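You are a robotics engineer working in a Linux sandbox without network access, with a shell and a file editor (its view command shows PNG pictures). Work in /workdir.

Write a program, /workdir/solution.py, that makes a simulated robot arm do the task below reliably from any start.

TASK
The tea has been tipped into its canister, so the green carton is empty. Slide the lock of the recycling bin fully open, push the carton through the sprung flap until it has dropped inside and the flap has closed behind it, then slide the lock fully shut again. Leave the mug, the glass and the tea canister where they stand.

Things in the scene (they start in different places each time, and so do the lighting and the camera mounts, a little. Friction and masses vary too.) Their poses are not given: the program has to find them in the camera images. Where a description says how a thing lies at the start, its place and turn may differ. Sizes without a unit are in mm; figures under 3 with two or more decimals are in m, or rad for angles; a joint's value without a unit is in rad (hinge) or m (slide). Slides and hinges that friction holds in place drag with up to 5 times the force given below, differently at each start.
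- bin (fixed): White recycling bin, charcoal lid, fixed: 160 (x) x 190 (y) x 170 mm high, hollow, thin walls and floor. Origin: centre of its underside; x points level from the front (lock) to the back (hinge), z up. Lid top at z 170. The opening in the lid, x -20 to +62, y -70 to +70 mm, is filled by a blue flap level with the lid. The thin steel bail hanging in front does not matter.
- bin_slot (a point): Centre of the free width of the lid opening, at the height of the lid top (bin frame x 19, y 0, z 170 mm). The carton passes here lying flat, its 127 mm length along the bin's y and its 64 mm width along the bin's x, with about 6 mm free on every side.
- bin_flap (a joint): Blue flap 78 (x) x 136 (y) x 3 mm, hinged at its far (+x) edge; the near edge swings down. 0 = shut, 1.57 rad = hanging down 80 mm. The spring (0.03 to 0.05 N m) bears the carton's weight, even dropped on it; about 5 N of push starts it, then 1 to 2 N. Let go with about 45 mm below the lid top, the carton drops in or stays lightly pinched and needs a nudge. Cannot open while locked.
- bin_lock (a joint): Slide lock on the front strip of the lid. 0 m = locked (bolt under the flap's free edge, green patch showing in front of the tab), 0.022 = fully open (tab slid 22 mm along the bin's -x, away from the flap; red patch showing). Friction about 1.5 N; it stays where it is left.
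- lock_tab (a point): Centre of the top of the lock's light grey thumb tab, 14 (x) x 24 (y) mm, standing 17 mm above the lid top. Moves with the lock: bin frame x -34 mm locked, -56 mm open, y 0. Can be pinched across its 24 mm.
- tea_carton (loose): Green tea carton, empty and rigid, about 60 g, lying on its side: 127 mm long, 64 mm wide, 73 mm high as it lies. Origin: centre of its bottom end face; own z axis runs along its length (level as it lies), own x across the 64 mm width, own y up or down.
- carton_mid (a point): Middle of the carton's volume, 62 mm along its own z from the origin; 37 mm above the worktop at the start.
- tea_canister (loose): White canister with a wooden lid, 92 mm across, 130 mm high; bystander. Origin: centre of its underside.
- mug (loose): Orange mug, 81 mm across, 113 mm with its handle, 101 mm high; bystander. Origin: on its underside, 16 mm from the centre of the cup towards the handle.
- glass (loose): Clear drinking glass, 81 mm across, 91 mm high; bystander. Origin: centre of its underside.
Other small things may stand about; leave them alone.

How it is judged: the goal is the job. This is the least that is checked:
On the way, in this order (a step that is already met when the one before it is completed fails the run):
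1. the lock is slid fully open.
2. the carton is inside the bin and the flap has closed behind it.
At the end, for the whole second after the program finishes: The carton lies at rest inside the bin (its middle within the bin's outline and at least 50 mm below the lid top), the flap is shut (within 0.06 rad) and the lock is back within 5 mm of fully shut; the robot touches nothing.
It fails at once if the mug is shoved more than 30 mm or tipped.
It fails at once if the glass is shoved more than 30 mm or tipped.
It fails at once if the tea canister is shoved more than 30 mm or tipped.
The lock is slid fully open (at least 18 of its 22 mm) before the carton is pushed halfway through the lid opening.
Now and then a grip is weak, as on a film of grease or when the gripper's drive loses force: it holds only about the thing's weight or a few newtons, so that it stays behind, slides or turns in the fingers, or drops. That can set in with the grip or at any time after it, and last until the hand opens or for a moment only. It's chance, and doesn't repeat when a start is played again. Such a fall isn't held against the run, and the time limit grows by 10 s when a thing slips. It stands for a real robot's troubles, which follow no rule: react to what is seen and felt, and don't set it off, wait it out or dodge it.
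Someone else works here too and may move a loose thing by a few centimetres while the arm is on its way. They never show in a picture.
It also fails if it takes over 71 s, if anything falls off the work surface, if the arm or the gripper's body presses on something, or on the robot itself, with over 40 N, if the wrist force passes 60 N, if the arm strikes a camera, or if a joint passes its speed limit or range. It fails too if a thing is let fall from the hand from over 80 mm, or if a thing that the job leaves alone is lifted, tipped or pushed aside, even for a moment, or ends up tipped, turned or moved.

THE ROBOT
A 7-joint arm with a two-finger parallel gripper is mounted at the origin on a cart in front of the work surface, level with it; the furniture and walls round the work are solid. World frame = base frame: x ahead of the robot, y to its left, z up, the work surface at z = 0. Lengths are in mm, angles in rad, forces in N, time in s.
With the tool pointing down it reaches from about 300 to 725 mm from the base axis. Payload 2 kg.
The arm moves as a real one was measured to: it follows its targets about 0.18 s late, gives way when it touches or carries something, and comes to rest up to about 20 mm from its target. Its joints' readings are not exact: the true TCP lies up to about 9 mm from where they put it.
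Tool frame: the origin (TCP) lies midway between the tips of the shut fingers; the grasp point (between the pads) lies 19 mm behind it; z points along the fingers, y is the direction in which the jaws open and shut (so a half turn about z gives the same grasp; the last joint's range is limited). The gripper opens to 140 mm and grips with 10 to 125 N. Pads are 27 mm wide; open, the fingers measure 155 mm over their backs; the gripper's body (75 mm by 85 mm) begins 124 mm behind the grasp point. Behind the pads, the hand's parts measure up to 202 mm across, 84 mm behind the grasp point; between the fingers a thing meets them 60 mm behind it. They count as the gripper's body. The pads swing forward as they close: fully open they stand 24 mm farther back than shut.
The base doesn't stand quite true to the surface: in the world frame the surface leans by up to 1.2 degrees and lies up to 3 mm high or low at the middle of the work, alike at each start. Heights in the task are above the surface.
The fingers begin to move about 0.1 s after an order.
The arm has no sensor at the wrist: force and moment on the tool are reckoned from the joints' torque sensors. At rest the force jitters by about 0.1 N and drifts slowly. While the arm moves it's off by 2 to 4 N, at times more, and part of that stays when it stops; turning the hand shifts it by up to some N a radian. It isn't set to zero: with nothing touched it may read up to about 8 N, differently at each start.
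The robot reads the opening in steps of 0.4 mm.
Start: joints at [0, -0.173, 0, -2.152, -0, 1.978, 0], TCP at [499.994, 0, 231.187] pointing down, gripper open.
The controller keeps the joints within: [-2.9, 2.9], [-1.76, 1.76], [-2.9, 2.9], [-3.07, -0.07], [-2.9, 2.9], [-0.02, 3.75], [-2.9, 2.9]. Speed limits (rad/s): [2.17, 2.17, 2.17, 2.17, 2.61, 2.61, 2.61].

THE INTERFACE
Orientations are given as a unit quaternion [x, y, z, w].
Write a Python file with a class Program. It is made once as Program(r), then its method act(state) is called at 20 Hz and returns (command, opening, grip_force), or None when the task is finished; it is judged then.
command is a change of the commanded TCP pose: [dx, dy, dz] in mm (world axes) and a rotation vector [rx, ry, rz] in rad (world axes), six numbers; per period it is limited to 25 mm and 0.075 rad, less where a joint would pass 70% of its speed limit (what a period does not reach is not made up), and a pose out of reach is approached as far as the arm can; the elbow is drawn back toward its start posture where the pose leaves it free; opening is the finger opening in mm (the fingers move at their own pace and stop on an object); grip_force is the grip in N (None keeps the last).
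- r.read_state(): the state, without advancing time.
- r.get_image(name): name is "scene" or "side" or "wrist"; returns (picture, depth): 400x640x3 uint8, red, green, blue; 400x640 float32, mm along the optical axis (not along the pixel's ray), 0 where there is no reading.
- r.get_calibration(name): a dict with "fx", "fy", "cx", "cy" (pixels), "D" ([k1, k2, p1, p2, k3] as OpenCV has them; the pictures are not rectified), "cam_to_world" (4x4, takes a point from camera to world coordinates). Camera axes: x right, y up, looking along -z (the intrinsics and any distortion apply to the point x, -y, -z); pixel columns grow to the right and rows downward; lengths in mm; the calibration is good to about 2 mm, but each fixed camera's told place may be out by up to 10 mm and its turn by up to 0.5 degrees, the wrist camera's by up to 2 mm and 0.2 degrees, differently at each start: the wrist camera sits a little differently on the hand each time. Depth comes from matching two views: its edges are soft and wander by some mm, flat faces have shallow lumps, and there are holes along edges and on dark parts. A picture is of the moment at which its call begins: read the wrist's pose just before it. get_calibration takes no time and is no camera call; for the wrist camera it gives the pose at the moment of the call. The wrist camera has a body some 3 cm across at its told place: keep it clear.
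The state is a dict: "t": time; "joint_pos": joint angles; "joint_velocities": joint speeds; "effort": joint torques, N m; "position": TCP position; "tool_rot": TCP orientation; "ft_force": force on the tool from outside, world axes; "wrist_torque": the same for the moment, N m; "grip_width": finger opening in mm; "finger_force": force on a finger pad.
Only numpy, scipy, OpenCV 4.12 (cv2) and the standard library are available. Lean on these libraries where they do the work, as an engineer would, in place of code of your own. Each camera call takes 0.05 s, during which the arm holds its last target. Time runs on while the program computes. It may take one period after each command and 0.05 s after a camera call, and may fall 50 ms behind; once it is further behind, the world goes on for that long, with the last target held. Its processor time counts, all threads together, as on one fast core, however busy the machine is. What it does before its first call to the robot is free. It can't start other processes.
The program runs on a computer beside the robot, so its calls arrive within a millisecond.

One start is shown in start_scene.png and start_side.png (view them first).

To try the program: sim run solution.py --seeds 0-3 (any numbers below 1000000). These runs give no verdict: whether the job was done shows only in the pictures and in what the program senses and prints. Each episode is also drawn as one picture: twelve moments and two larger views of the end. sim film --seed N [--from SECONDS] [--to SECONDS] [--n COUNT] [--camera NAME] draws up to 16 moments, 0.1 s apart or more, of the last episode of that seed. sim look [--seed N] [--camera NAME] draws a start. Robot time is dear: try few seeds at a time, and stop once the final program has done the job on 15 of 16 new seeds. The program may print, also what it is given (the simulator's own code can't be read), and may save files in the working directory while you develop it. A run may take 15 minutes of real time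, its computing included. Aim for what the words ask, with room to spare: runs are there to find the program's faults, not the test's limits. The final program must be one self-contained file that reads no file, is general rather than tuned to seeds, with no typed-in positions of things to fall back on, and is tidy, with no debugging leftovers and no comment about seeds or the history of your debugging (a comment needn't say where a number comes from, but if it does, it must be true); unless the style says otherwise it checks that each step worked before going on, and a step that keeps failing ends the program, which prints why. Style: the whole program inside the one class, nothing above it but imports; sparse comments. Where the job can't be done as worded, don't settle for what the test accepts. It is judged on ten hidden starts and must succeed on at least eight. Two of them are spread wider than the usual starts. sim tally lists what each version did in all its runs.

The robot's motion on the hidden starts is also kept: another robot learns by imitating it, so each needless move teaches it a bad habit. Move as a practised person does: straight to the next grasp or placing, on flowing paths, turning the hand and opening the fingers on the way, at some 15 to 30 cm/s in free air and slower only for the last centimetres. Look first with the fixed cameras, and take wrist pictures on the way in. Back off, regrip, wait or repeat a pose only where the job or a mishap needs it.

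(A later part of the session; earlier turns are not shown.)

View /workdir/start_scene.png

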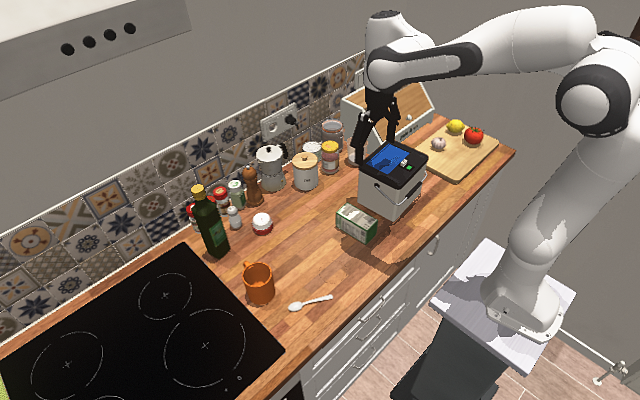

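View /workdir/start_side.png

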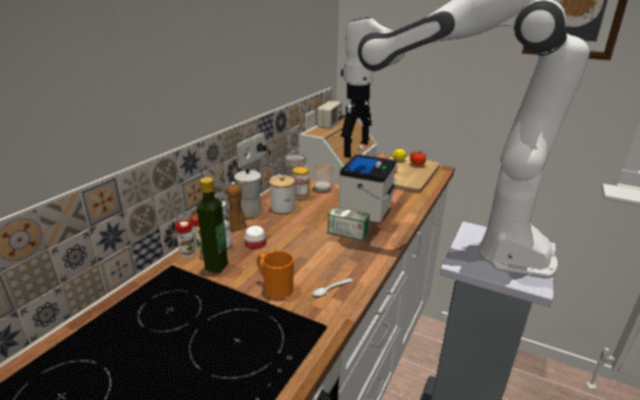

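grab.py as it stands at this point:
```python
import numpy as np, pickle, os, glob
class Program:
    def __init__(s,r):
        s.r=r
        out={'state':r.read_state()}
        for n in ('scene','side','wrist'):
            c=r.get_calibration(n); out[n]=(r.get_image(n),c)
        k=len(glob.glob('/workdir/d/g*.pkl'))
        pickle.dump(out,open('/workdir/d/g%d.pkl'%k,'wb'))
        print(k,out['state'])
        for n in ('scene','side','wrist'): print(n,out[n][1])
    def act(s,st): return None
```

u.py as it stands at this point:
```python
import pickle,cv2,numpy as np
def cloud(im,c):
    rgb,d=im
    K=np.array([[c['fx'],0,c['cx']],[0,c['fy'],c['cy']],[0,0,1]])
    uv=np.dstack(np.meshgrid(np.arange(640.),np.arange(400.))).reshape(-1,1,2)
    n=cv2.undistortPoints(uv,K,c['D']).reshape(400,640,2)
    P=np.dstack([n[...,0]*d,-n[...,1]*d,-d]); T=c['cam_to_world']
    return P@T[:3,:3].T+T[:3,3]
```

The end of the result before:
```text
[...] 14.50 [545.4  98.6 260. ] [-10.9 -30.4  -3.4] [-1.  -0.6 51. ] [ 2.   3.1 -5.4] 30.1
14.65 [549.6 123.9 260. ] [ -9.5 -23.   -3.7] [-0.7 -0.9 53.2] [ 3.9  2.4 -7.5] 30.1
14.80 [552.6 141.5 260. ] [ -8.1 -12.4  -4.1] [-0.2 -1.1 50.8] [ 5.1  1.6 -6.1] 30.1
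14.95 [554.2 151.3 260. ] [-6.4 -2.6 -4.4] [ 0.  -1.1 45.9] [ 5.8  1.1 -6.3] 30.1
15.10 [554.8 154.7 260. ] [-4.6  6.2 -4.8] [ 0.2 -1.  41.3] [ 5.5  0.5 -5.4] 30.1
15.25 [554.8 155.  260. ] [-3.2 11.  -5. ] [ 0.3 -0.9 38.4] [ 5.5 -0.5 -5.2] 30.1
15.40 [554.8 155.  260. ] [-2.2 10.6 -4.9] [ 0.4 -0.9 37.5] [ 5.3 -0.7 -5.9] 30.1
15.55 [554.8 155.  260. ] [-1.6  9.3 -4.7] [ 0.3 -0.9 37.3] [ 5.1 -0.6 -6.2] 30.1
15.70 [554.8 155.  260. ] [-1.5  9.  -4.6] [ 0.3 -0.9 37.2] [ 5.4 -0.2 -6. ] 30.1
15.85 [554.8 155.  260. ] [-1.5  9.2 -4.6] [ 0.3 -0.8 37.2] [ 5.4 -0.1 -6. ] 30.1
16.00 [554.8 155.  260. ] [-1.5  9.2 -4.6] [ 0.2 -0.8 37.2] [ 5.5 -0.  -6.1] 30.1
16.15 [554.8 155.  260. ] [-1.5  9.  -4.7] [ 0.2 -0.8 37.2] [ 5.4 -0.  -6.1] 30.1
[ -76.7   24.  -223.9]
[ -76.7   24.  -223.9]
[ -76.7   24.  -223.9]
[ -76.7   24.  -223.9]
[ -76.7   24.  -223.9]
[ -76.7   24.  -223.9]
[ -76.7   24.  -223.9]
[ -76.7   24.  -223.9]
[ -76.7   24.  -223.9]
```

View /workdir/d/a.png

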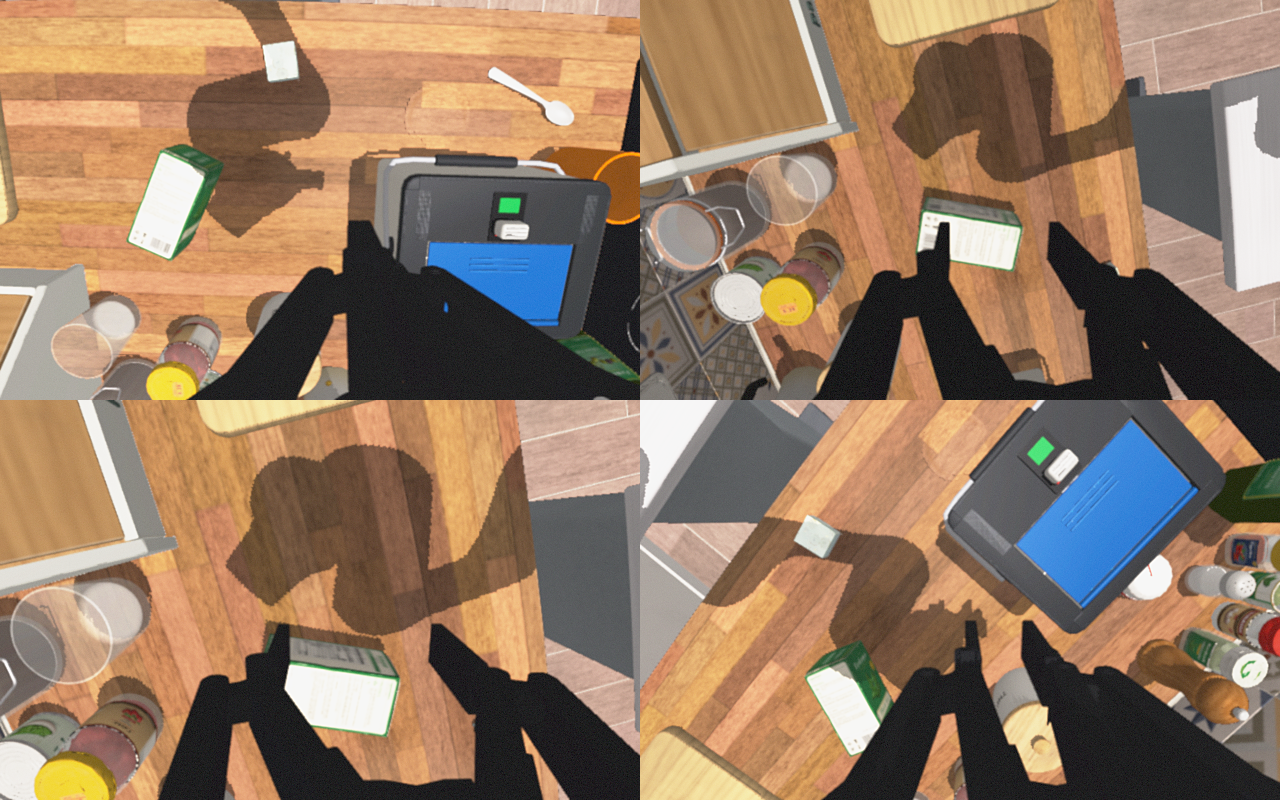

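```bash
cd /workdir; sim run grab.py --seeds 8-23 | grep -c seed; cat > v4.py <<'E'
from u import *
rows=[]
for k in range(8,24):
    g=pickle.load(open(f'd/g{k}.pkl','rb'))
    rows.append(g['scene'][0][0][80:330,180:520,::-1])
cv2.imwrite('d/a.png',np.vstack([np.hstack(rows[i:i+4]) for i in range(0,16,4)]))
L,I=pickle.load(open('d/id.pkl','rb'))
a=I[8][1][0][0:240,290:600,::-1]; b=I[2][1][0][200:400,200:510,::-1]
g=pickle.load(open(f'd/g1.pkl','rb')); c=g['wrist'][0][0][60:300,200:510,::-1]
d=cv2.applyColorMap(np.clip((I[2][1][1][200:400,200:510]-250)*1.8,0,255).astype('u1'),cv2.COLORMAP_TURBO)
cv2.imwrite('d/b.png',cv2.resize(np.hstack([np.vstack([a,b]),np.vstack([c,d])]),None,fx=2.5,fy=2.5,interpolation=cv2.INTER_CUBIC))
E
python3 v4.py
```

View /workdir/d/a.png

View /workdir/d/b.png

```text
16
```

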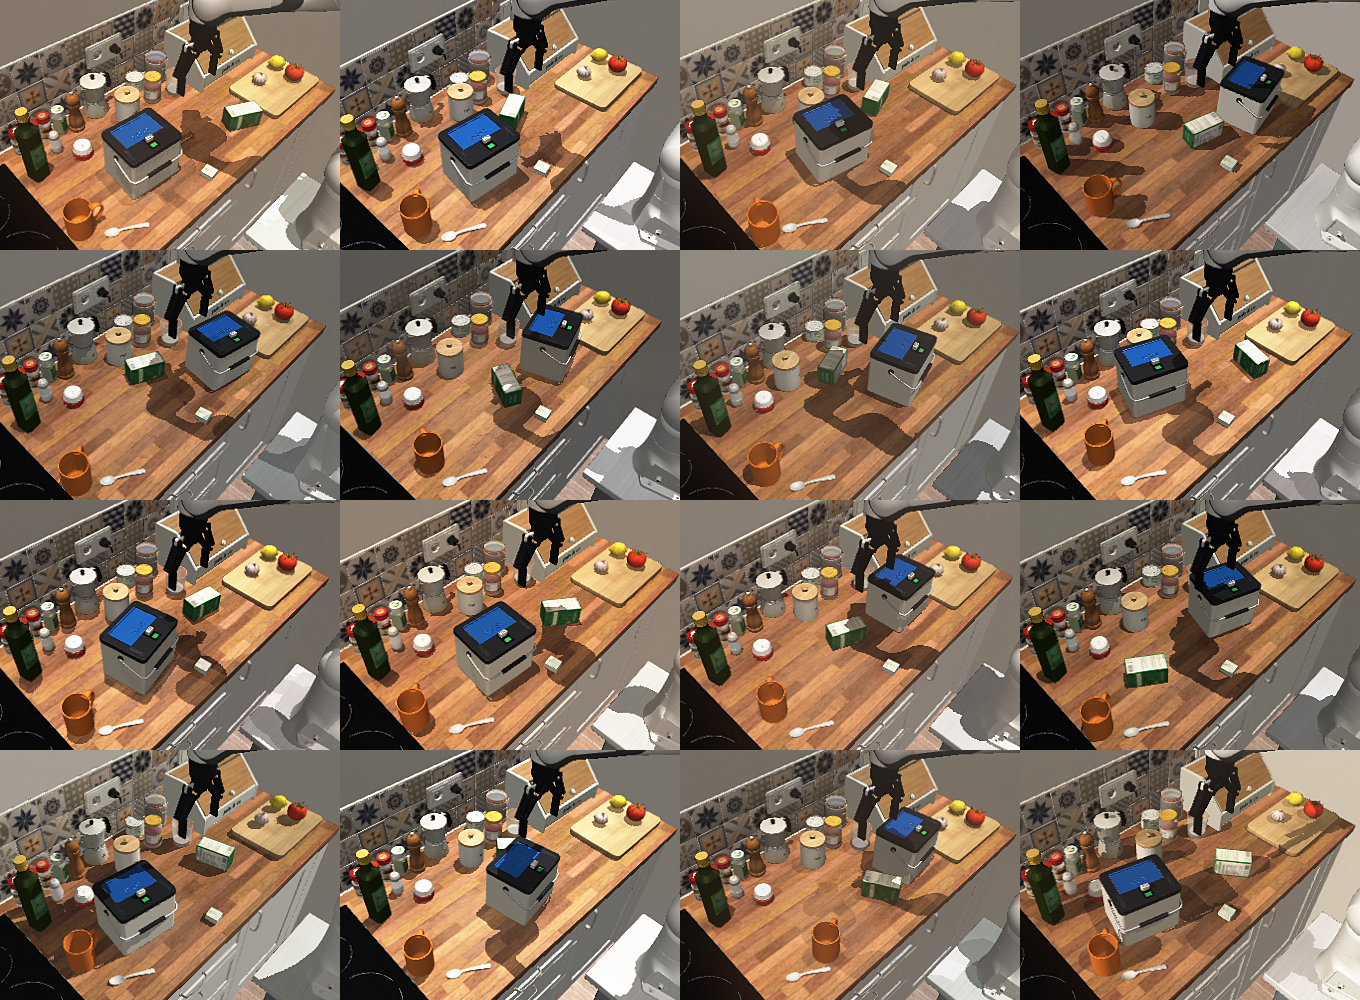

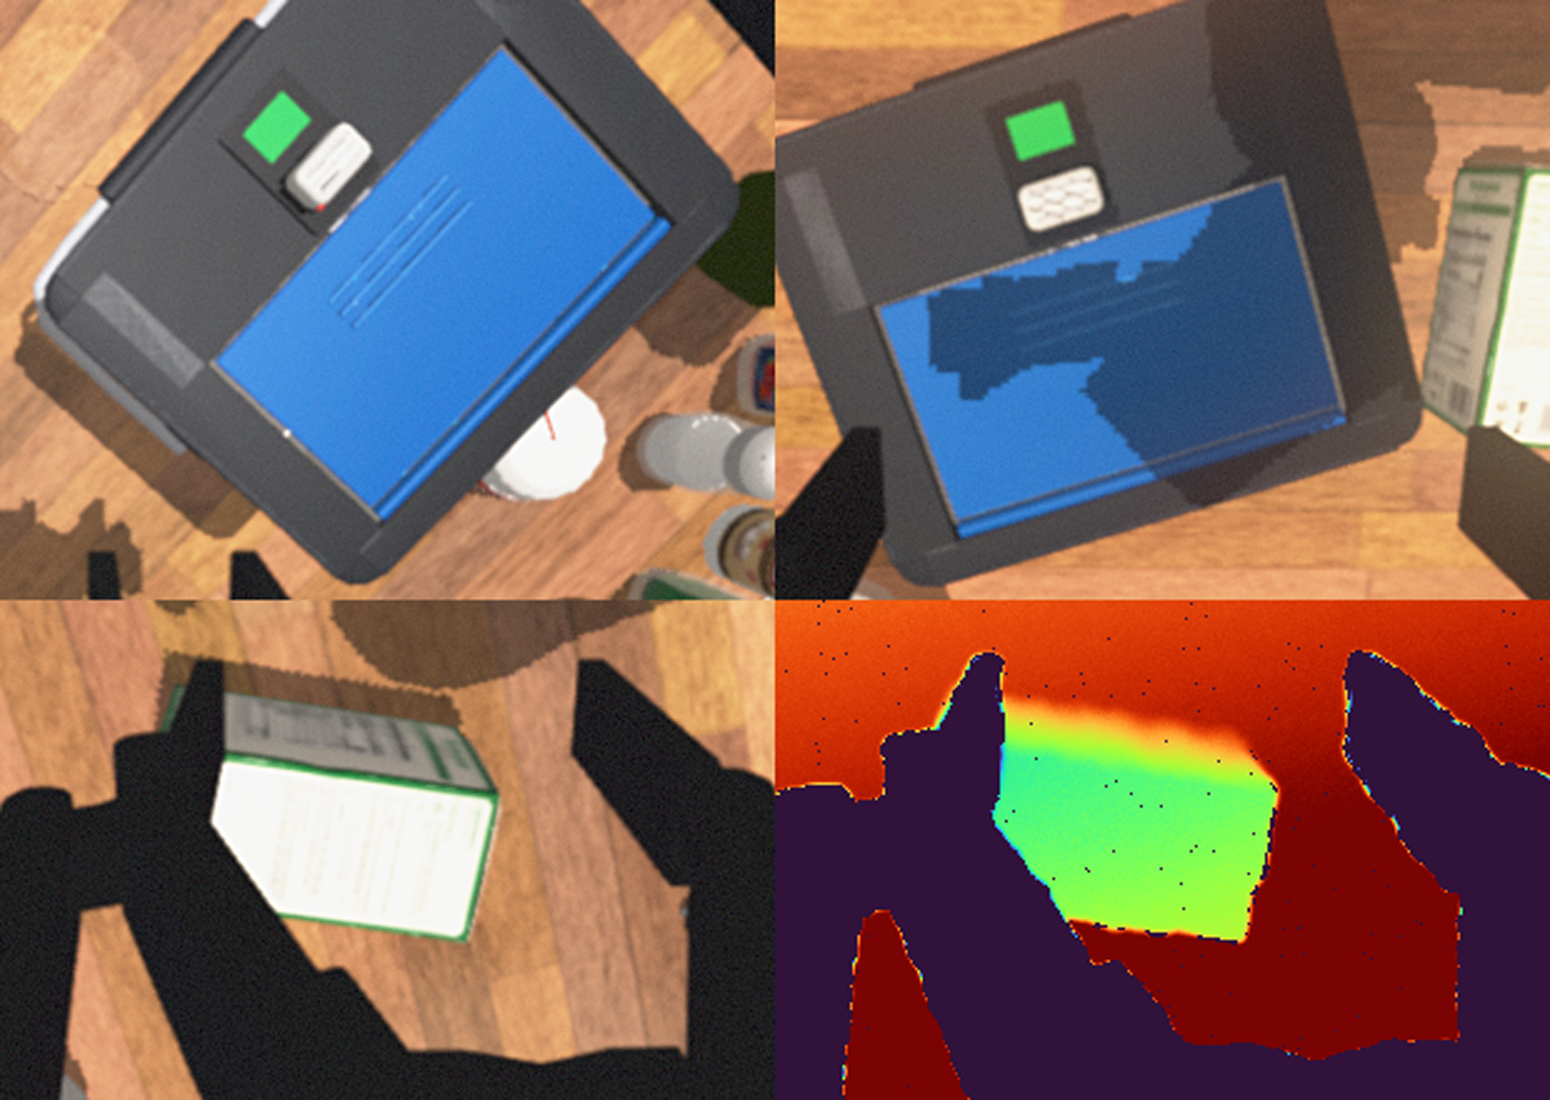

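```bash
cd /workdir; cat > solution.py <<'E'
import cv2
import numpy as np
from scipy import ndimage, optimize
from scipy.spatial.transform import Rotation


class Program:
    """Unlock the bin, post the carton through the flap, lock the bin.

    Poses are [x, y, z, yaw, pitch, roll] in a frame levelled to the worktop. The hand frame is
    the tool frame turned over, so that its z points up. The job is a generator, one step a period.
    """

    DT = 0.05
    LID = 170.0
    FLAP, FLAP_X = (78.0, 136.0), 21.0
    SLOT_X = 19.0
    TAB, TAB_HEIGHT, TAB_SHUT, TAB_OPEN = (14.0, 24.0), 17.0, -34.0, -56.0
    LYING, ROLLED = (127.0, 64.0, 73.0), (127.0, 73.0, 64.0)
    LABEL_MARGIN = 2.5
    PAD_WIDTH, TIP_THICKNESS = 27.0, 15.0
    BITE = 21.0
    GRIP = 50.0
    TURN_OVER = Rotation.from_rotvec([np.pi, 0, 0])

    class Failed(Exception):
        pass

    def __init__(self, r):
        cv2.setNumThreads(1)
        self.r = r
        self.lenses, self.level = {}, {}
        for name in ("scene", "side", "wrist"):
            c = r.get_calibration(name)
            K = np.array([[c["fx"], 0, c["cx"]], [0, c["fy"], c["cy"]], [0, 0, 1]])
            self.lenses[name] = K, cv2.initUndistortRectifyMap(K, np.asarray(c["D"]), None, K, (640, 400), cv2.CV_32FC1)
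        self.first_views = [self.look(name) for name in ("scene", "side", "wrist")]
        self.state = r.read_state()
        self.pose = self.hand_pose(self.state)
        self.goal, self.sent, self.expected = self.pose.copy(), self.pose.copy(), self.pose.copy()
        self.history = [self.pose.copy()] * 3
        self.strokes, self.tick = [], 0
        self.trim = np.zeros(6)
        self.opening = self.state["grip_width"]
        self.job = self.run()

    def act(self, state):
        self.state = state
        self.pose = self.hand_pose(state)
        try:
            next(self.job)
        except StopIteration:
            return None
        except self.Failed as why:
            print("Stopped:", why)
            return None
        return self.servo(), self.opening, self.GRIP

    # ---- the job

    def run(self):
        self.bin = self.find_bin(self.first_views)
        carton = self.find_carton(self.first_views)
        yield from self.slide_lock(self.TAB_OPEN, np.pi)
        for _ in range(5):
            size = yield from self.pick(carton)
            carton = None
            if size and (yield from self.post(size)):
                break
        else:
            raise self.Failed("the carton could not be brought into the bin")
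        yield from self.slide_lock(self.TAB_SHUT, np.pi / 2)
        yield from self.arrive()

    def slide_lock(self, end, symmetry):
        """Push the tab to one end of its travel with the shut fingertips."""
        way = np.sign(end - (self.TAB_OPEN + self.TAB_SHUT) / 2)
        yaw = self.nearest_yaw(self.yaw_of(self.bin), symmetry, self.bin[:2, 3])
        edge_on = abs(np.cos(yaw - self.yaw_of(self.bin))) > 0.7
        reach = (self.TAB[0] + (self.PAD_WIDTH if edge_on else self.TIP_THICKNESS)) / 2
        tab = self.TAB_OPEN + self.TAB_SHUT - end
        self.opening = 0.0
        for attempt in range(3):
            behind = tab - way * (reach + 8)
            self.move(self.at_bin(behind, 0, 32, yaw))
            if way < 0 and attempt == 0:
                yield from self.wait_until_left(0.35)
                self.refine_bin(self.look("wrist"))
                self.move(self.at_bin(behind, 0, 32, yaw), least=0.35)
            yield from self.converge(4, left=0.15, shut=True)
            self.move(self.at_bin(behind, 0, 8, yaw), speed=90)
            yield from self.wait_until_left(0.1)
            push = way * self.bin[:3, 0]
            self.move(self.at_bin(end - way * (reach - 4), 0, 8, yaw), speed=50)
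            yield from self.wait_until_left(0.6)
            yield from self.press(push, 14, 1.5)
            self.move(self.at_bin(end - way * (reach + 4), 0, 45, yaw))
            yield from self.wait_until_left(0.0)
            view = self.look("wrist")
            tab = self.find_tab(view)
            if tab is None:
                yield from self.arrive()
                tab = self.find_tab(self.look("wrist"))
            if tab is None:
                raise self.Failed("the lock's tab cannot be seen")
            if way * (end - tab) < 2.5:
                return
        raise self.Failed("the lock does not slide to its end")

    def pick(self, carton):
        """Grip the carton near its top, across its width. Returns its size, or None if it was missed."""
        if carton is None:
            carton = yield from self.search()
        top, size = carton
        self.opening = size[1] + 28
        grasp = self.grasp_pose(top, size)
        over = grasp.copy()
        over[2] = max(self.goal[2], top[2, 3] + 60, self.LID + 40)
        travel = self.move(over)
        yield from self.wait_until_left(min(0.4 * travel, 0.45))
        for clearance in (90, 30, 30, 30, 30):
            seen = self.track_carton(self.look("wrist"), top, size)
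            if seen is None:
                yield from self.arrive()
                seen = self.track_carton(self.look("wrist"), top, size)
            if seen is None:
                return None
            shift = np.linalg.norm(seen[:2, 3] - top[:2, 3])
            top, grasp = seen, self.grasp_pose(seen, size)
            if self.pose[2] < top[2, 3] + 70:
                self.move(np.r_[grasp[:2], self.goal[2], grasp[3:]], least=0.3)
                if shift < 6:
                    break
                yield from self.converge(4)
            else:
                self.move(np.r_[grasp[:2], self.goal[2], grasp[3:]], least=0.4)
                self.move(np.r_[grasp[:2], top[2, 3] + 20, grasp[3:]])
                while self.pose[2] > top[2, 3] + clearance and self.time_left() > 0:
                    yield
        yield from self.converge(6, left=0.3)
        self.move(grasp, speed=120)
        if (yield from self.press([0, 0, -1], 15, 2.5)):
            self.move(self.goal + [0, 0, 70, 0, 0, 0])
            yield from self.arrive()
            return None
        self.opening = 0.0
        for _ in range(20):
            width = self.state["grip_width"]
            yield
            if self.state["finger_force"] > 5 and width - self.state["grip_width"] < 0.5:
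                break
        self.picked_from = top
        return size

    def post(self, size):
        """Carry the carton to the slot and put it through. Returns whether it is inside."""
        held = np.linalg.inv(self.matrix(self.pose)) @ self.picked_from
        held[1, 3] = 0.0
        if held[0, 0] < 0:
            held = held @ self.matrix([0, 0, 0, np.pi, 0, 0])
        held = self.matrix([*held[:3, 3], 0, 0, 0])
        yaw = self.nearest_yaw(self.yaw_of(self.bin) + np.pi / 2, np.pi, self.bin[:2, 3])

        def over_slot(bottom):
            hand = self.vector(self.matrix(self.at_bin(self.SLOT_X, 0, bottom + size[2], yaw)) @ np.linalg.inv(held))
            hand[3] = yaw + self.wrap(hand[3] - yaw)
            return hand

        lift = self.move(np.r_[self.goal[:2], over_slot(32)[2], self.goal[3:]])
        yield from self.wait_until_left(0.45 * lift)
        held = self.in_hand(held, size)
        if held is None:
            return (yield from self.give_up_hold(size))
        self.move(over_slot(32))
        while self.time_left() > 0.3 and self.holding(size):
            yield
        for attempt in range(3):
            held = self.in_hand(held, size)
            if held is None:
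                return (yield from self.give_up_hold(size))
            self.move(over_slot(9), speed=90, least=0.5)
            yield from self.converge(1.5)
            deep = over_slot(-size[2])
            deep[2] = self.bin[2, 3] + self.LID + 4 - self.pad_retreat(size[1])
            self.move(deep, speed=90)
            blocked = yield from self.press([0, 0, -1], 16, 2.0)
            if not blocked or self.pose[2] < deep[2] + 15:
                break
            self.move(over_slot(25))
            yield from self.arrive()
        else:
            raise self.Failed("the carton does not enter the slot")
        return (yield from self.let_go(size, yaw))

    def let_go(self, size, yaw):
        self.opening = size[1] + 16
        yield from self.pause(0.2)
        self.move(self.at_bin(self.SLOT_X, 0, 36, yaw))
        yield from self.wait_until_left(0.0)
        for depth in (25, 40, 55, None):
            if self.flap_shut(self.look("wrist")):
                return True
            if depth is None:
                raise self.Failed("the flap does not close behind the carton")
            self.opening = 0.0
            yield from self.converge(4, shut=True)
            self.move(self.at_bin(self.SLOT_X, 0, -depth, yaw), speed=130)
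            yield from self.press([0, 0, -1], 18, 5)
            self.move(self.at_bin(self.SLOT_X, 0, 32, yaw))
            yield from self.wait_until_left(0.0)
            yield from self.pause(0.1)

    def give_up_hold(self, size):
        self.opening = size[1] + 28
        yield from self.arrive()
        return False

    def search(self):
        carton = self.find_carton([self.look(name) for name in ("scene", "wrist", "side")])
        if carton is None:
            raise self.Failed("the carton cannot be found")
        yield
        return carton

    def holding(self, size):
        return abs(self.state["grip_width"] - size[1]) < 6

    def in_hand(self, held, size):
        if not self.holding(size):
            return None
        view = self.look("wrist")
        top = self.fit_carton(view, view["hand"] @ held, size)
        return None if top is None else np.linalg.inv(view["hand"]) @ top

    def grasp_pose(self, top, size):
        yaw = self.nearest_yaw(self.yaw_of(top), np.pi, top[:2, 3])
        return np.r_[top[:2, 3], top[2, 3] - self.BITE - self.pad_retreat(size[1]), yaw, 0, 0]

    @staticmethod
    def pad_retreat(opening):
        return 24 * (opening / 140) ** 2.4

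    def nearest_yaw(self, yaw, symmetry, place):
        options = yaw + symmetry * np.arange(-4, 5)
        options = options[abs(options - np.arctan2(place[1], place[0])) < 2.55]
        return options[np.argmin(abs(options - self.goal[3]))]

    def at_bin(self, x, y, above_lid, yaw):
        return np.r_[(self.bin @ [x, y, self.LID + above_lid, 1])[:3], yaw, 0, 0]

    # ---- motion

    def move(self, goal, speed=300.0, least=0.4):
        """Add a smooth stroke to those under way, so that they blend. Returns its duration."""
        step = goal - self.goal
        swing = np.arctan2(goal[1], goal[0]) - np.arctan2(self.goal[1], self.goal[0])
        duration = max(least, np.pi / 2 * max(np.linalg.norm(step[:3]) / speed, np.linalg.norm(step[3:]) / 1.3,
                                              abs(step[3] - swing) / 1.5))
        self.strokes.append((self.tick, np.ceil(duration / self.DT), step))
        self.goal = np.array(goal, float)
        return duration

    def reference(self):
        self.strokes = [s for s in self.strokes if self.tick < s[0] + s[1]]
        return self.goal - sum(step * (1 + np.cos(np.pi * (self.tick - start) / n)) / 2 for start, n, step in self.strokes)

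    def time_left(self):
        return self.DT * max([start + n - self.tick for start, n, _ in self.strokes], default=0)

    def servo(self):
        """Follow the reference, trimming out what the arm's lag does not explain."""
        self.tick += 1
        reference = self.reference()
        self.expected += 0.45 * (self.history.pop(0) - self.expected)
        self.history.append(reference)
        error = self.expected - self.pose
        error[3] = self.wrap(error[3])
        bound = np.array([30, 30, 30, 0.2, 0.1, 0.1])
        self.trim = np.clip(self.trim + 0.14 * error, -bound, bound)
        step = reference + self.trim - self.sent
        step /= max(1, np.linalg.norm(step[:3]) / 24, np.linalg.norm(step[3:]) / 0.072)
        turn = Rotation.from_euler("ZYX", (self.sent + step)[3:]) * Rotation.from_euler("ZYX", self.sent[3:]).inv()
        self.sent += step
        to_world = self.level["wrist"][:3, :3].T
        return np.r_[to_world @ step[:3], to_world @ turn.as_rotvec()]

    def pause(self, seconds):
        for _ in range(round(seconds / self.DT)):
            yield

    def wait_until_left(self, seconds):
        while self.time_left() > seconds + 1e-6:
            yield

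    def arrive(self):
        yield from self.wait_until_left(0)
        yield from self.pause(0.2)

    def converge(self, tolerance, left=0.0, shut=False):
        """Go on as soon as the hand is lined up over its goal."""
        yield from self.wait_until_left(left)
        for _ in range(30):
            error = self.goal - self.pose
            lined_up = np.linalg.norm(error[:2]) < tolerance and abs(self.wrap(error[3])) < tolerance / 80
            if lined_up and not (shut and self.state["grip_width"] > 25):
                return
            yield

    def press(self, direction, limit, tolerance):
        """Finish the stroke unless it meets the force limit; then stop there and return True."""
        unloaded = self.state["ft_force"].copy()
        for _ in range(round(self.time_left() / self.DT) + 14):
            yield
            if (unloaded - self.state["ft_force"]) @ direction > limit:
                self.halt(np.asarray(direction, float))
                return True
            if self.time_left() < 0.1 and (self.goal - self.pose)[:3] @ direction < tolerance:
                break
        return False

    def halt(self, direction):
        self.goal, self.strokes = self.reference(), []
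        self.goal[:3] -= direction * ((self.goal - self.pose)[:3] @ direction)
        self.trim[:3] -= direction * (self.trim[:3] @ direction)
        self.expected, self.history = self.goal.copy(), [self.goal.copy()] * 3

    # ---- geometry

    @staticmethod
    def matrix(pose):
        T = np.eye(4)
        T[:3, :3], T[:3, 3] = Rotation.from_euler("ZYX", pose[3:]).as_matrix(), pose[:3]
        return T

    @staticmethod
    def vector(T):
        return np.r_[T[:3, 3], Rotation.from_matrix(T[:3, :3]).as_euler("ZYX")]

    @staticmethod
    def yaw_of(T):
        return np.arctan2(T[1, 0], T[0, 0])

    @staticmethod
    def wrap(angle):
        return (angle + np.pi) % (2 * np.pi) - np.pi

    def planar(self, x, y, z=0.0, yaw=0.0):
        return self.matrix([x, y, z, yaw, 0, 0])

    def hand_pose(self, state):
        T = np.eye(4)
        T[:3, :3], T[:3, 3] = (Rotation.from_quat(state["tool_rot"]) * self.TURN_OVER).as_matrix(), state["position"]
        return self.vector(self.level["wrist"] @ T)

    def fit_plane(self, points, bands):
        """The frame of the plane that most points lie on, near their frame's z = 0."""
        A = np.c_[points[:, :2], np.ones(len(points))]
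        plane = np.array([0, 0, np.median(points[:, 2])])
        for band in bands:
            near = abs(points[:, 2] - A @ plane) < band
            plane = np.linalg.lstsq(A[near], points[near, 2], rcond=None)[0]
        return self.matrix([0, 0, plane[2], 0, -np.arctan(plane[0]), np.arctan(plane[1])])

    # ---- vision

    def look(self, name):
        K, maps = self.lenses[name]
        state = self.r.read_state()
        camera = np.array(self.r.get_calibration(name)["cam_to_world"]) @ np.diag([1, -1, -1, 1])
        rgb, depth = self.r.get_image(name)
        view = dict(K=K, camera=camera, rgb=cv2.remap(rgb, *maps, cv2.INTER_LINEAR),
                    depth=cv2.remap(depth, *maps, cv2.INTER_NEAREST))
        if name not in self.level:
            points = self.cloud(view, 3)[0]
            points = points[(abs(points - [520, 0, 0]) < [200, 400, 25]).all(1)]
            self.level[name] = np.linalg.inv(self.fit_plane(points, (20, 10, 5, 4)))
        view["camera"] = self.level[name] @ camera
        if name == "wrist":
            view["hand"] = self.matrix(self.hand_pose(state))
        return view

    @staticmethod
    def cloud(view, stride, frame=np.eye(4)):
        v, u = np.nonzero(view["depth"][::stride, ::stride])
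        v, u = v * stride, u * stride
        T = np.linalg.inv(frame) @ view["camera"]
        rays = np.c_[u, v, np.ones(len(u))] @ (T[:3, :3] @ np.linalg.inv(view["K"])).T
        return rays * view["depth"][v, u, None] + T[:3, 3], view["rgb"][v, u]

    @staticmethod
    def plan(view, frame, half, pixel):
        """The view as it falls on the frame's xy plane: colours, heights (NaN if unseen), x and y."""
        x, y = (pixel * np.arange(-round(h / pixel), round(h / pixel) + 1) for h in half)
        T = np.linalg.inv(view["camera"]) @ frame
        H = view["K"] @ T[:3, [0, 1, 3]] @ [[pixel, 0, x[0]], [0, pixel, y[0]], [0, 0, 1]]
        rgb = cv2.warpPerspective(view["rgb"], H, (len(x), len(y)), flags=cv2.WARP_INVERSE_MAP | cv2.INTER_LINEAR)
        depth = cv2.warpPerspective(view["depth"], H, (len(x), len(y)), flags=cv2.WARP_INVERSE_MAP | cv2.INTER_NEAREST)
        x, y = np.meshgrid(x, y)
        height = np.linalg.inv(T)[2, 3] * (1 - depth / (T[2, 0] * x + T[2, 1] * y + T[2, 3]))
        return rgb, np.where(depth > 0, height, np.nan), x, y

    @staticmethod
    def tint(rgb, channel):
        """How much green (1) or blue (2) outweighs red, whatever the light."""
        rgb = rgb.astype(np.float32)
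        return (rgb[..., channel] - rgb[..., 0]) / (rgb[..., channel] + rgb[..., 0] + 20)

    def is_blue(self, rgb):
        return (self.tint(rgb, 2) > 0.18) & (rgb[..., 2] > rgb[..., 1])

    def is_green(self, rgb):
        return (self.tint(rgb, 1) > 0.08) & (rgb[..., 1] > rgb[..., 2])

    def match_box(self, evidence, pixel, size, yaws):
        """Place a rectangle on a square map of evidence for (+1) and against (-1) it."""
        n = len(evidence)
        centre = (n - 1) / 2
        kernel = tuple(2 * round((s / pixel - 1) / 2) + 1 for s in size[:2])
        best = -np.inf, None
        for yaw in yaws:
            turned = cv2.warpAffine(evidence.astype(np.float32), cv2.getRotationMatrix2D((centre, centre), np.degrees(yaw), 1), (n, n))
            score = cv2.blur(turned, kernel, borderType=cv2.BORDER_CONSTANT)
            if score.max() > best[0]:
                best = score.max(), yaw, score
        peak, yaw, score = best
        y, x = (np.argwhere(score >= peak - 0.01).mean(0) - centre) * pixel
        return peak, self.planar(0, 0, 0, yaw) @ self.planar(x, y)

    def snap_box(self, view, frame, size, inside):
        """Shift a rectangle onto the edges at which the feature inside(rgb) falls off, or None."""
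        pixel = 0.5
        for span in (9, 4):
            rgb, height, x, y = self.plan(view, frame, np.add(size[:2], 2 * span + 4) / 2, pixel)
            feature = cv2.GaussianBlur(inside(rgb), (0, 0), 1.5)
            hidden = cv2.dilate(((height > 8) | (rgb.max(2) == 0)).astype(np.uint8), np.ones((9, 9), np.uint8)) > 0
            rows = []
            for axis, (f, h, across, along) in enumerate(((feature, hidden, x[0], y[:, 0]), (feature.T, hidden.T, y[:, 0], x[0]))):
                lines = np.nonzero(abs(along) < size[1 - axis] / 2 - 4)[0][::4]
                slope = np.where(h[lines], 0, np.gradient(f[lines], pixel, axis=1))
                for side in (-1, 1):
                    offset = across - side * size[axis] / 2
                    fall = -side * slope * (abs(offset) <= span)
                    found = fall.max(1) > 0.03
                    lever = along[lines][found] * (1 if axis else -1)
                    rows.append(np.c_[np.tile(np.eye(2)[axis], (len(lever), 1)), lever / 50, offset[fall.argmax(1)][found]])
            rows = np.vstack(rows)
            if rows[:, :2].sum(0).min() < 6:
                return None
            A, b = rows[:, :3], rows[:, 3]
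            start = [np.median(b[A[:, axis] > 0]) for axis in (0, 1)] + [0]
            fit = optimize.least_squares(lambda p: A @ p - b, start, lambda p: A, loss="cauchy", f_scale=span / 5, max_nfev=15)
            frame = frame @ self.planar(fit.x[0], fit.x[1], 0, fit.x[2] / 50)
        return frame if A[abs(fit.fun) < 2, :2].sum(0).min() >= 6 else None

    def find_bin(self, views):
        clouds = [self.cloud(view, 2) for view in views]
        blue = [p[self.is_blue(c) & (abs(p - [520, 0, self.LID]) < [300, 550, 12]).all(1)] for p, c in clouds]
        blue = next((b for b in blue if len(b) > 40), None)
        if blue is None:
            raise self.Failed("the bin cannot be found")
        frame = self.planar(*np.median(blue[:, :2], 0), self.LID)
        evidence = 0
        for view, weight in zip(views, (1, 0.3, 1)):
            rgb, height, _, _ = self.plan(view, frame, (130, 130), 2)
            evidence = evidence + weight * np.where(self.is_blue(rgb), 1, -1.0 * (height < 12))
        flap = frame @ self.match_box(evidence, 2, self.FLAP, np.radians(np.arange(0, 180, 3)))[1]
        lid_ahead = 0
        for view in views:
            _, height, x, _ = self.plan(view, flap, (92, 70), 4)
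            lid_ahead += np.sum((np.sign(x) * (height > -15) - np.sign(x) * (height < -15))[abs(x) > 70])
        return flap @ self.planar(0, 0, 0, np.pi if lid_ahead > 0 else 0) @ self.planar(-self.FLAP_X, 0, -self.LID)

    def refine_bin(self, view):
        flap = self.bin @ self.planar(self.FLAP_X, 0, self.LID)
        rgb, height, _, _ = self.plan(view, flap, (50, 80), 2)
        on_flap = self.is_blue(rgb) & (abs(height) < 15)
        if on_flap.sum() < 200:
            return False
        flap = flap @ self.planar(0, 0, np.median(height[on_flap]))
        rgb, height, _, _ = self.plan(view, flap, (110, 110), 2)
        evidence = np.where(self.is_blue(rgb), 1, -1.0 * (height < 8))
        flap = flap @ self.match_box(evidence, 2, self.FLAP, np.radians(np.arange(-12, 13, 3)))[1]
        flap = self.snap_box(view, flap, self.FLAP, lambda c: self.tint(c, 2))
        if flap is not None:
            self.bin = flap @ self.planar(-self.FLAP_X, 0, -self.LID)
        return flap is not None

    def find_tab(self, view):
        """The tab's x in the bin's frame, or None."""
        middle = (self.TAB_OPEN + self.TAB_SHUT) / 2
        rgb, height, x, y = self.plan(view, self.bin @ self.planar(middle, 0, self.LID + self.TAB_HEIGHT), (30, 30), 0.5)
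        grey = rgb.min(2)
        light = (grey > 0.6 * np.percentile(grey, 97)) & ~(abs(height) > 6)
        score, place = self.match_box(np.where(light, 1, -1.0 * (height < 8)), 0.5, self.TAB, [0])
        return middle + place[0, 3] if score > 0.3 else None

    def flap_shut(self, view):
        rgb, height, x, _ = self.plan(view, self.bin @ self.planar(self.FLAP_X, 0, self.LID), (34, 62), 2)
        blue = self.is_blue(rgb) & (height < 8)
        free_edge = blue & (x < -15)
        return free_edge.sum() > 100 and blue.sum() > 0.8 * (height < 40).sum() and np.median(height[free_edge]) > -3.5

    def top_evidence(self, view, frame, half, pixel):
        rgb, height, _, _ = self.plan(view, frame, half, pixel)
        filled = cv2.medianBlur(np.nan_to_num(height, nan=100).astype(np.float32), 3)
        flat = np.hypot(*np.gradient(cv2.blur(filled, (3, 3)), pixel)) < 0.5
        return (abs(filled) < 7) * np.where(flat, 1, 0.2) - (filled < -10), rgb

    def find_carton(self, views):
        """The frame of the carton's top face and its size as it lies, or None."""
        best, found = 0.15, None
        for view in views:
            area = self.planar(530, 0, self.LYING[2])
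            evidence, _ = self.top_evidence(view, area, (280, 560), 4)
            count, _, stats, centres = cv2.connectedComponentsWithStats((evidence > 0.5).astype(np.uint8))
            points, colours = self.cloud(view, 2)
            green = points[self.is_green(colours) & (points[:, 2] < 90)]
            for i in range(1, count):
                frame = area @ self.planar(*(centres[i] * 4 - [280, 560]))
                if stats[i, cv2.CC_STAT_AREA] < 30 or (np.linalg.norm(green[:, :2] - frame[:2, 3], axis=1) < 80).sum() < 4:
                    continue
                score, place = self.match_box(self.top_evidence(view, frame, (130, 130), 3)[0], 3, self.LYING, np.radians(np.arange(0, 180, 6)))
                if score > best:
                    best, found = score, (frame @ place, self.LYING)
        return found

    def track_carton(self, view, top, size):
        score, place = self.match_box(self.top_evidence(view, top, (150, 150), 3)[0], 3, size, np.radians(np.arange(-90, 90, 6)))
        if score < 0.3:
            return None
        fitted = self.fit_carton(view, top @ place, size)
        if fitted is None:
            return top @ place
        return self.planar(*fitted[:3, 3], self.yaw_of(fitted))

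    def fit_carton(self, view, top, size):
        """Fit the top face's plane, then the edges of its white label."""
        points = self.cloud(view, 3, top)[0]
        points = points[(abs(points) < [size[0] / 2 - 8, size[1] / 2 - 8, 20]).all(1)]
        if len(points) < 60:
            return None
        top = top @ self.fit_plane(points, (15, 6, 3))
        top = top @ self.match_box(self.top_evidence(view, top, (100, 100), 2)[0], 2, size, np.radians([-6, -3, 0, 3, 6]))[1]
        return self.snap_box(view, top, np.subtract(size[:2], 2 * self.LABEL_MARGIN), lambda c: -np.maximum(self.tint(c, 1), 0))
E
cat > off.py <<'E'
import pickle,time,numpy as np,cv2,sys
from solution import Program
np.set_printoptions(precision=1,suppress=True,linewidth=200)
class R:
    def __init__(s,g): s.g=g
    def read_state(s): return s.g['state']
    def get_calibration(s,n): return s.g[n][1]
    def get_image(s,n): return s.g[n][0]
def f(T): return None if T is None else np.r_[T[:3,3],np.degrees(Program.yaw_of(T))]
if __name__=='__main__':
  tiles=[];bins=[]
  for k in range(24):
    t=time.time();p=Program(R(pickle.load(open(f'd/g{k}.pkl','rb'))))
    V=p.first_views;p.bin=p.find_bin(V);c=p.find_carton(V);t1=time.time();b0=f(p.bin)
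    ok=p.refine_bin(V[2]);t2=time.time()
    tr=p.track_carton(V[2],*c) if c else None;t3=time.time()
    l=np.linalg.inv(p.bin)@c[0][:,3]
    print(k,b0,ok,f(p.bin)-b0,'tab',p.find_tab(V[2]),p.flap_shut(V[2]),'| carton',f(c[0]),f(tr),'gap %.0f'%np.linalg.norm(np.maximum(abs(l[:2])-[80,95],0)),'%.2f %.3f %.3f'%(t1-t,t2-t1,t3-t2))
    if tr is not None:
        im=p.plan(V[2],tr,(75,45),.5)[0][...,::-1].copy();cv2.rectangle(im,(150-127,90-64),(150+127,90+64),(0,0,255),1);tiles.append(im)
    im=p.plan(V[2],p.bin@p.planar(0,0,170),(90,100),1)[0][...,::-1].copy();cv2.rectangle(im,(90-18,100-68),(90+60,168),(0,0,255),1);bins.append(im)
  def grid(t,n): t=t+[t[0]*0]*(-len(t)%n); return np.vstack([np.hstack(t[i:i+n]) for i in range(0,len(t),n)])
  cv2.imwrite('d/a.png',grid(tiles,5));cv2.imwrite('d/b.png',grid(bins,8))
E
OMP_NUM_THREADS=1 python3 off.py
```

View /workdir/d/a.png

View /workdir/d/b.png

```text
0 [547.5 295.5   0.    0. ] True [ 7.8 -8.2 -1.5 -0.3] tab None True | carton [532.6 -61.8  73.  156. ] [531.4 -64.3  72.3 155. ] gap 254 5.79 0.230 0.026
1 [475.9 -11.5   0.   18. ] True [ 4.7 -6.8 -1.  -0.1] tab -40.25 True | carton [498.7 188.2  73.  174. ] [497.7 193.3  72.7 174.8] gap 96 4.06 0.024 0.029
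2 [514.8 132.7   0.  -15. ] True [ 0.5 -7.7 -2.1 -1.8] tab -35.0 True | carton [ 477.9 -189.6   73.    42. ] [ 479.9 -194.1   72.2   44.4] gap 217 3.50 0.026 0.025
3 [491.6 199.2   0.  -15. ] True [  5.2 -20.   -1.5  -1.6] tab -34.25 True | carton [ 466.7 -109.5   73.    90. ] [ 465.9 -109.6   72.3   89.1] gap 190 3.82 0.016 0.028
4 [529.1 -18.3   0.    3. ] True [  1.3 -13.9  -2.1  -0.1] tab -36.25 True | carton [470.4 179.5  73.   78. ] [470.3 179.2  72.2  78.7] gap 119 3.19 0.029 0.049
5 [481.3 -47.9   0.   15. ] True [ -3.2 -12.3  -1.8  -1.1] tab -35.25 True | carton [537.8 244.5  73.  168. ] [544.8 217.   72.6 171.6] gap 193 1.83 0.026 0.027
6 [532.7 157.8   0.   18. ] True [-4.3 -3.4 -1.  -2.5] tab -35.0 True | carton [445.7 -99.7  73.   18. ] [ 447.4 -102.6   72.7   18.1] gap 144 1.95 0.021 0.028
7 [536.4 -29.9   0.  -12. ] True [ -2.2 -11.9  -1.5   0.8] tab -34.0 True | carton [552.6 184.8  73.   30. ] None gap 131 3.78 0.026 0.009
8 [524.6 219.9   0.   -6. ] True [-2.4 -7.  -1.8  1.3] tab -34.333333333333336 True | carton [ 435.8 -192.8   73.    66. ] [ 434.8 -199.2   72.3   63.5] gap 316 5.21 0.025 0.044
9 [501.5 219.4   0.   -9. ] True [  1.7 -15.7  -1.6  -0. ] tab -33.75 True | carton [578.1 -55.9  73.  108. ] [581.7 -52.9  72.3 112.1] gap 154 2.71 0.031 0.030
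10 [524.7 173.9   0.   -9. ] True [  1.7 -16.4  -1.7  -2. ] tab -34.833333333333336 True | carton [ 586.8 -113.2   73.   114. ] None gap 162 2.27 0.034 0.013
11 [ 477.1 -169.     0.    12. ] True [-0.6 -2.1 -1.  -0.5] tab -34.9375 True | carton [507.4  60.8  73.   72. ] [505.5  37.4  72.5  76.4] gap 126 2.87 0.022 0.037
12 [ 458.8 -143.5    0.    -9. ] True [ 0.  -3.6 -1.4 -1.1] tab -34.25 True | carton [618.3  63.5  73.   66. ] [623.9  64.5  72.4  65.7] gap 146 2.47 0.023 0.027
13 [ 497.2 -152.6    0.    15. ] True [ 0.8 -2.8 -2.1  0.6] tab -34.5 True | carton [507.5  69.2  73.  150. ] [509.7  73.1  72.1 151.5] gap 119 2.96 0.021 0.027
14 [463.6 -76.8   0.   15. ] True [ -2.1 -11.3  -1.9  -0.8] tab -34.8 True | carton [651.5  37.9  73.  108. ] [651.5  37.9  73.  108. ] gap 135 2.25 0.019 0.017
15 [606.4 161.3   0.  -18. ] True [ 5.5 -6.3 -1.4 -1.2] tab None True | carton [ 462.7 -195.4   73.   162. ] [ 464.1 -200.3   72.4  165.1] gap 285 2.15 0.031 0.039
16 [512.9 216.1   0.   12. ] False [0. 0. 0. 0.] tab -35.125 True | carton [ 531.7 -134.3   73.    78. ] [ 535.2 -134.4   72.6   79.5] gap 252 1.69 0.009 0.024
17 [496.1 212.5   0.   -6. ] True [ -3.  -17.6  -1.4   1.2] tab -33.75 True | carton [ 470.9 -110.8   73.    54. ] [ 474.9 -111.5   72.4   52.9] gap 211 1.43 0.016 0.022
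18 [ 511.4 -159.3    0.     3. ] True [ 1.3 -9.  -1.  -1.8] tab -34.25 True | carton [547.9  73.2  73.   66. ] [551.3  74.5  72.5  65.2] gap 146 1.87 0.017 0.030
19 [534.4 -97.5   0.  -18. ] True [ 0.4 -4.8 -1.6 -0.4] tab -33.5 True | carton [521.7 265.9  73.   54. ] [523.3 269.9  72.3  52.8] gap 255 0.55 0.021 0.028
20 [514.9 260.1   0.   -9. ] True [ 0.9 -3.9 -2.4  0.8] tab None True | carton [ 526.  -137.8   73.    12. ] [ 523.2 -141.9   72.2   13.5] gap 294 0.51 0.016 0.022
21 [476.4  92.5   0.   12. ] True [ 1.6 -9.2 -2.  -1.9] tab -34.25 True | carton [622.6 -41.   73.   48. ] [627.9 -40.6  72.   49.3] gap 67 0.71 0.019 0.023
22 [ 493.2 -163.4    0.    12. ] True [ 4.5 -9.1 -0.9 -4.9] tab -34.0 True | carton [453.1   7.6  73.   30. ] [453.5   9.3  72.6  29.8] gap 89 0.99 0.021 0.028
23 [535.5 276.5   0.  -15. ] True [ 4.3 -8.4 -1.6 -1. ] tab None True | carton [474.1 -93.4  73.   36. ] [475.5 -97.7  72.4  37.3] gap 271 0.84 0.021 0.032
```

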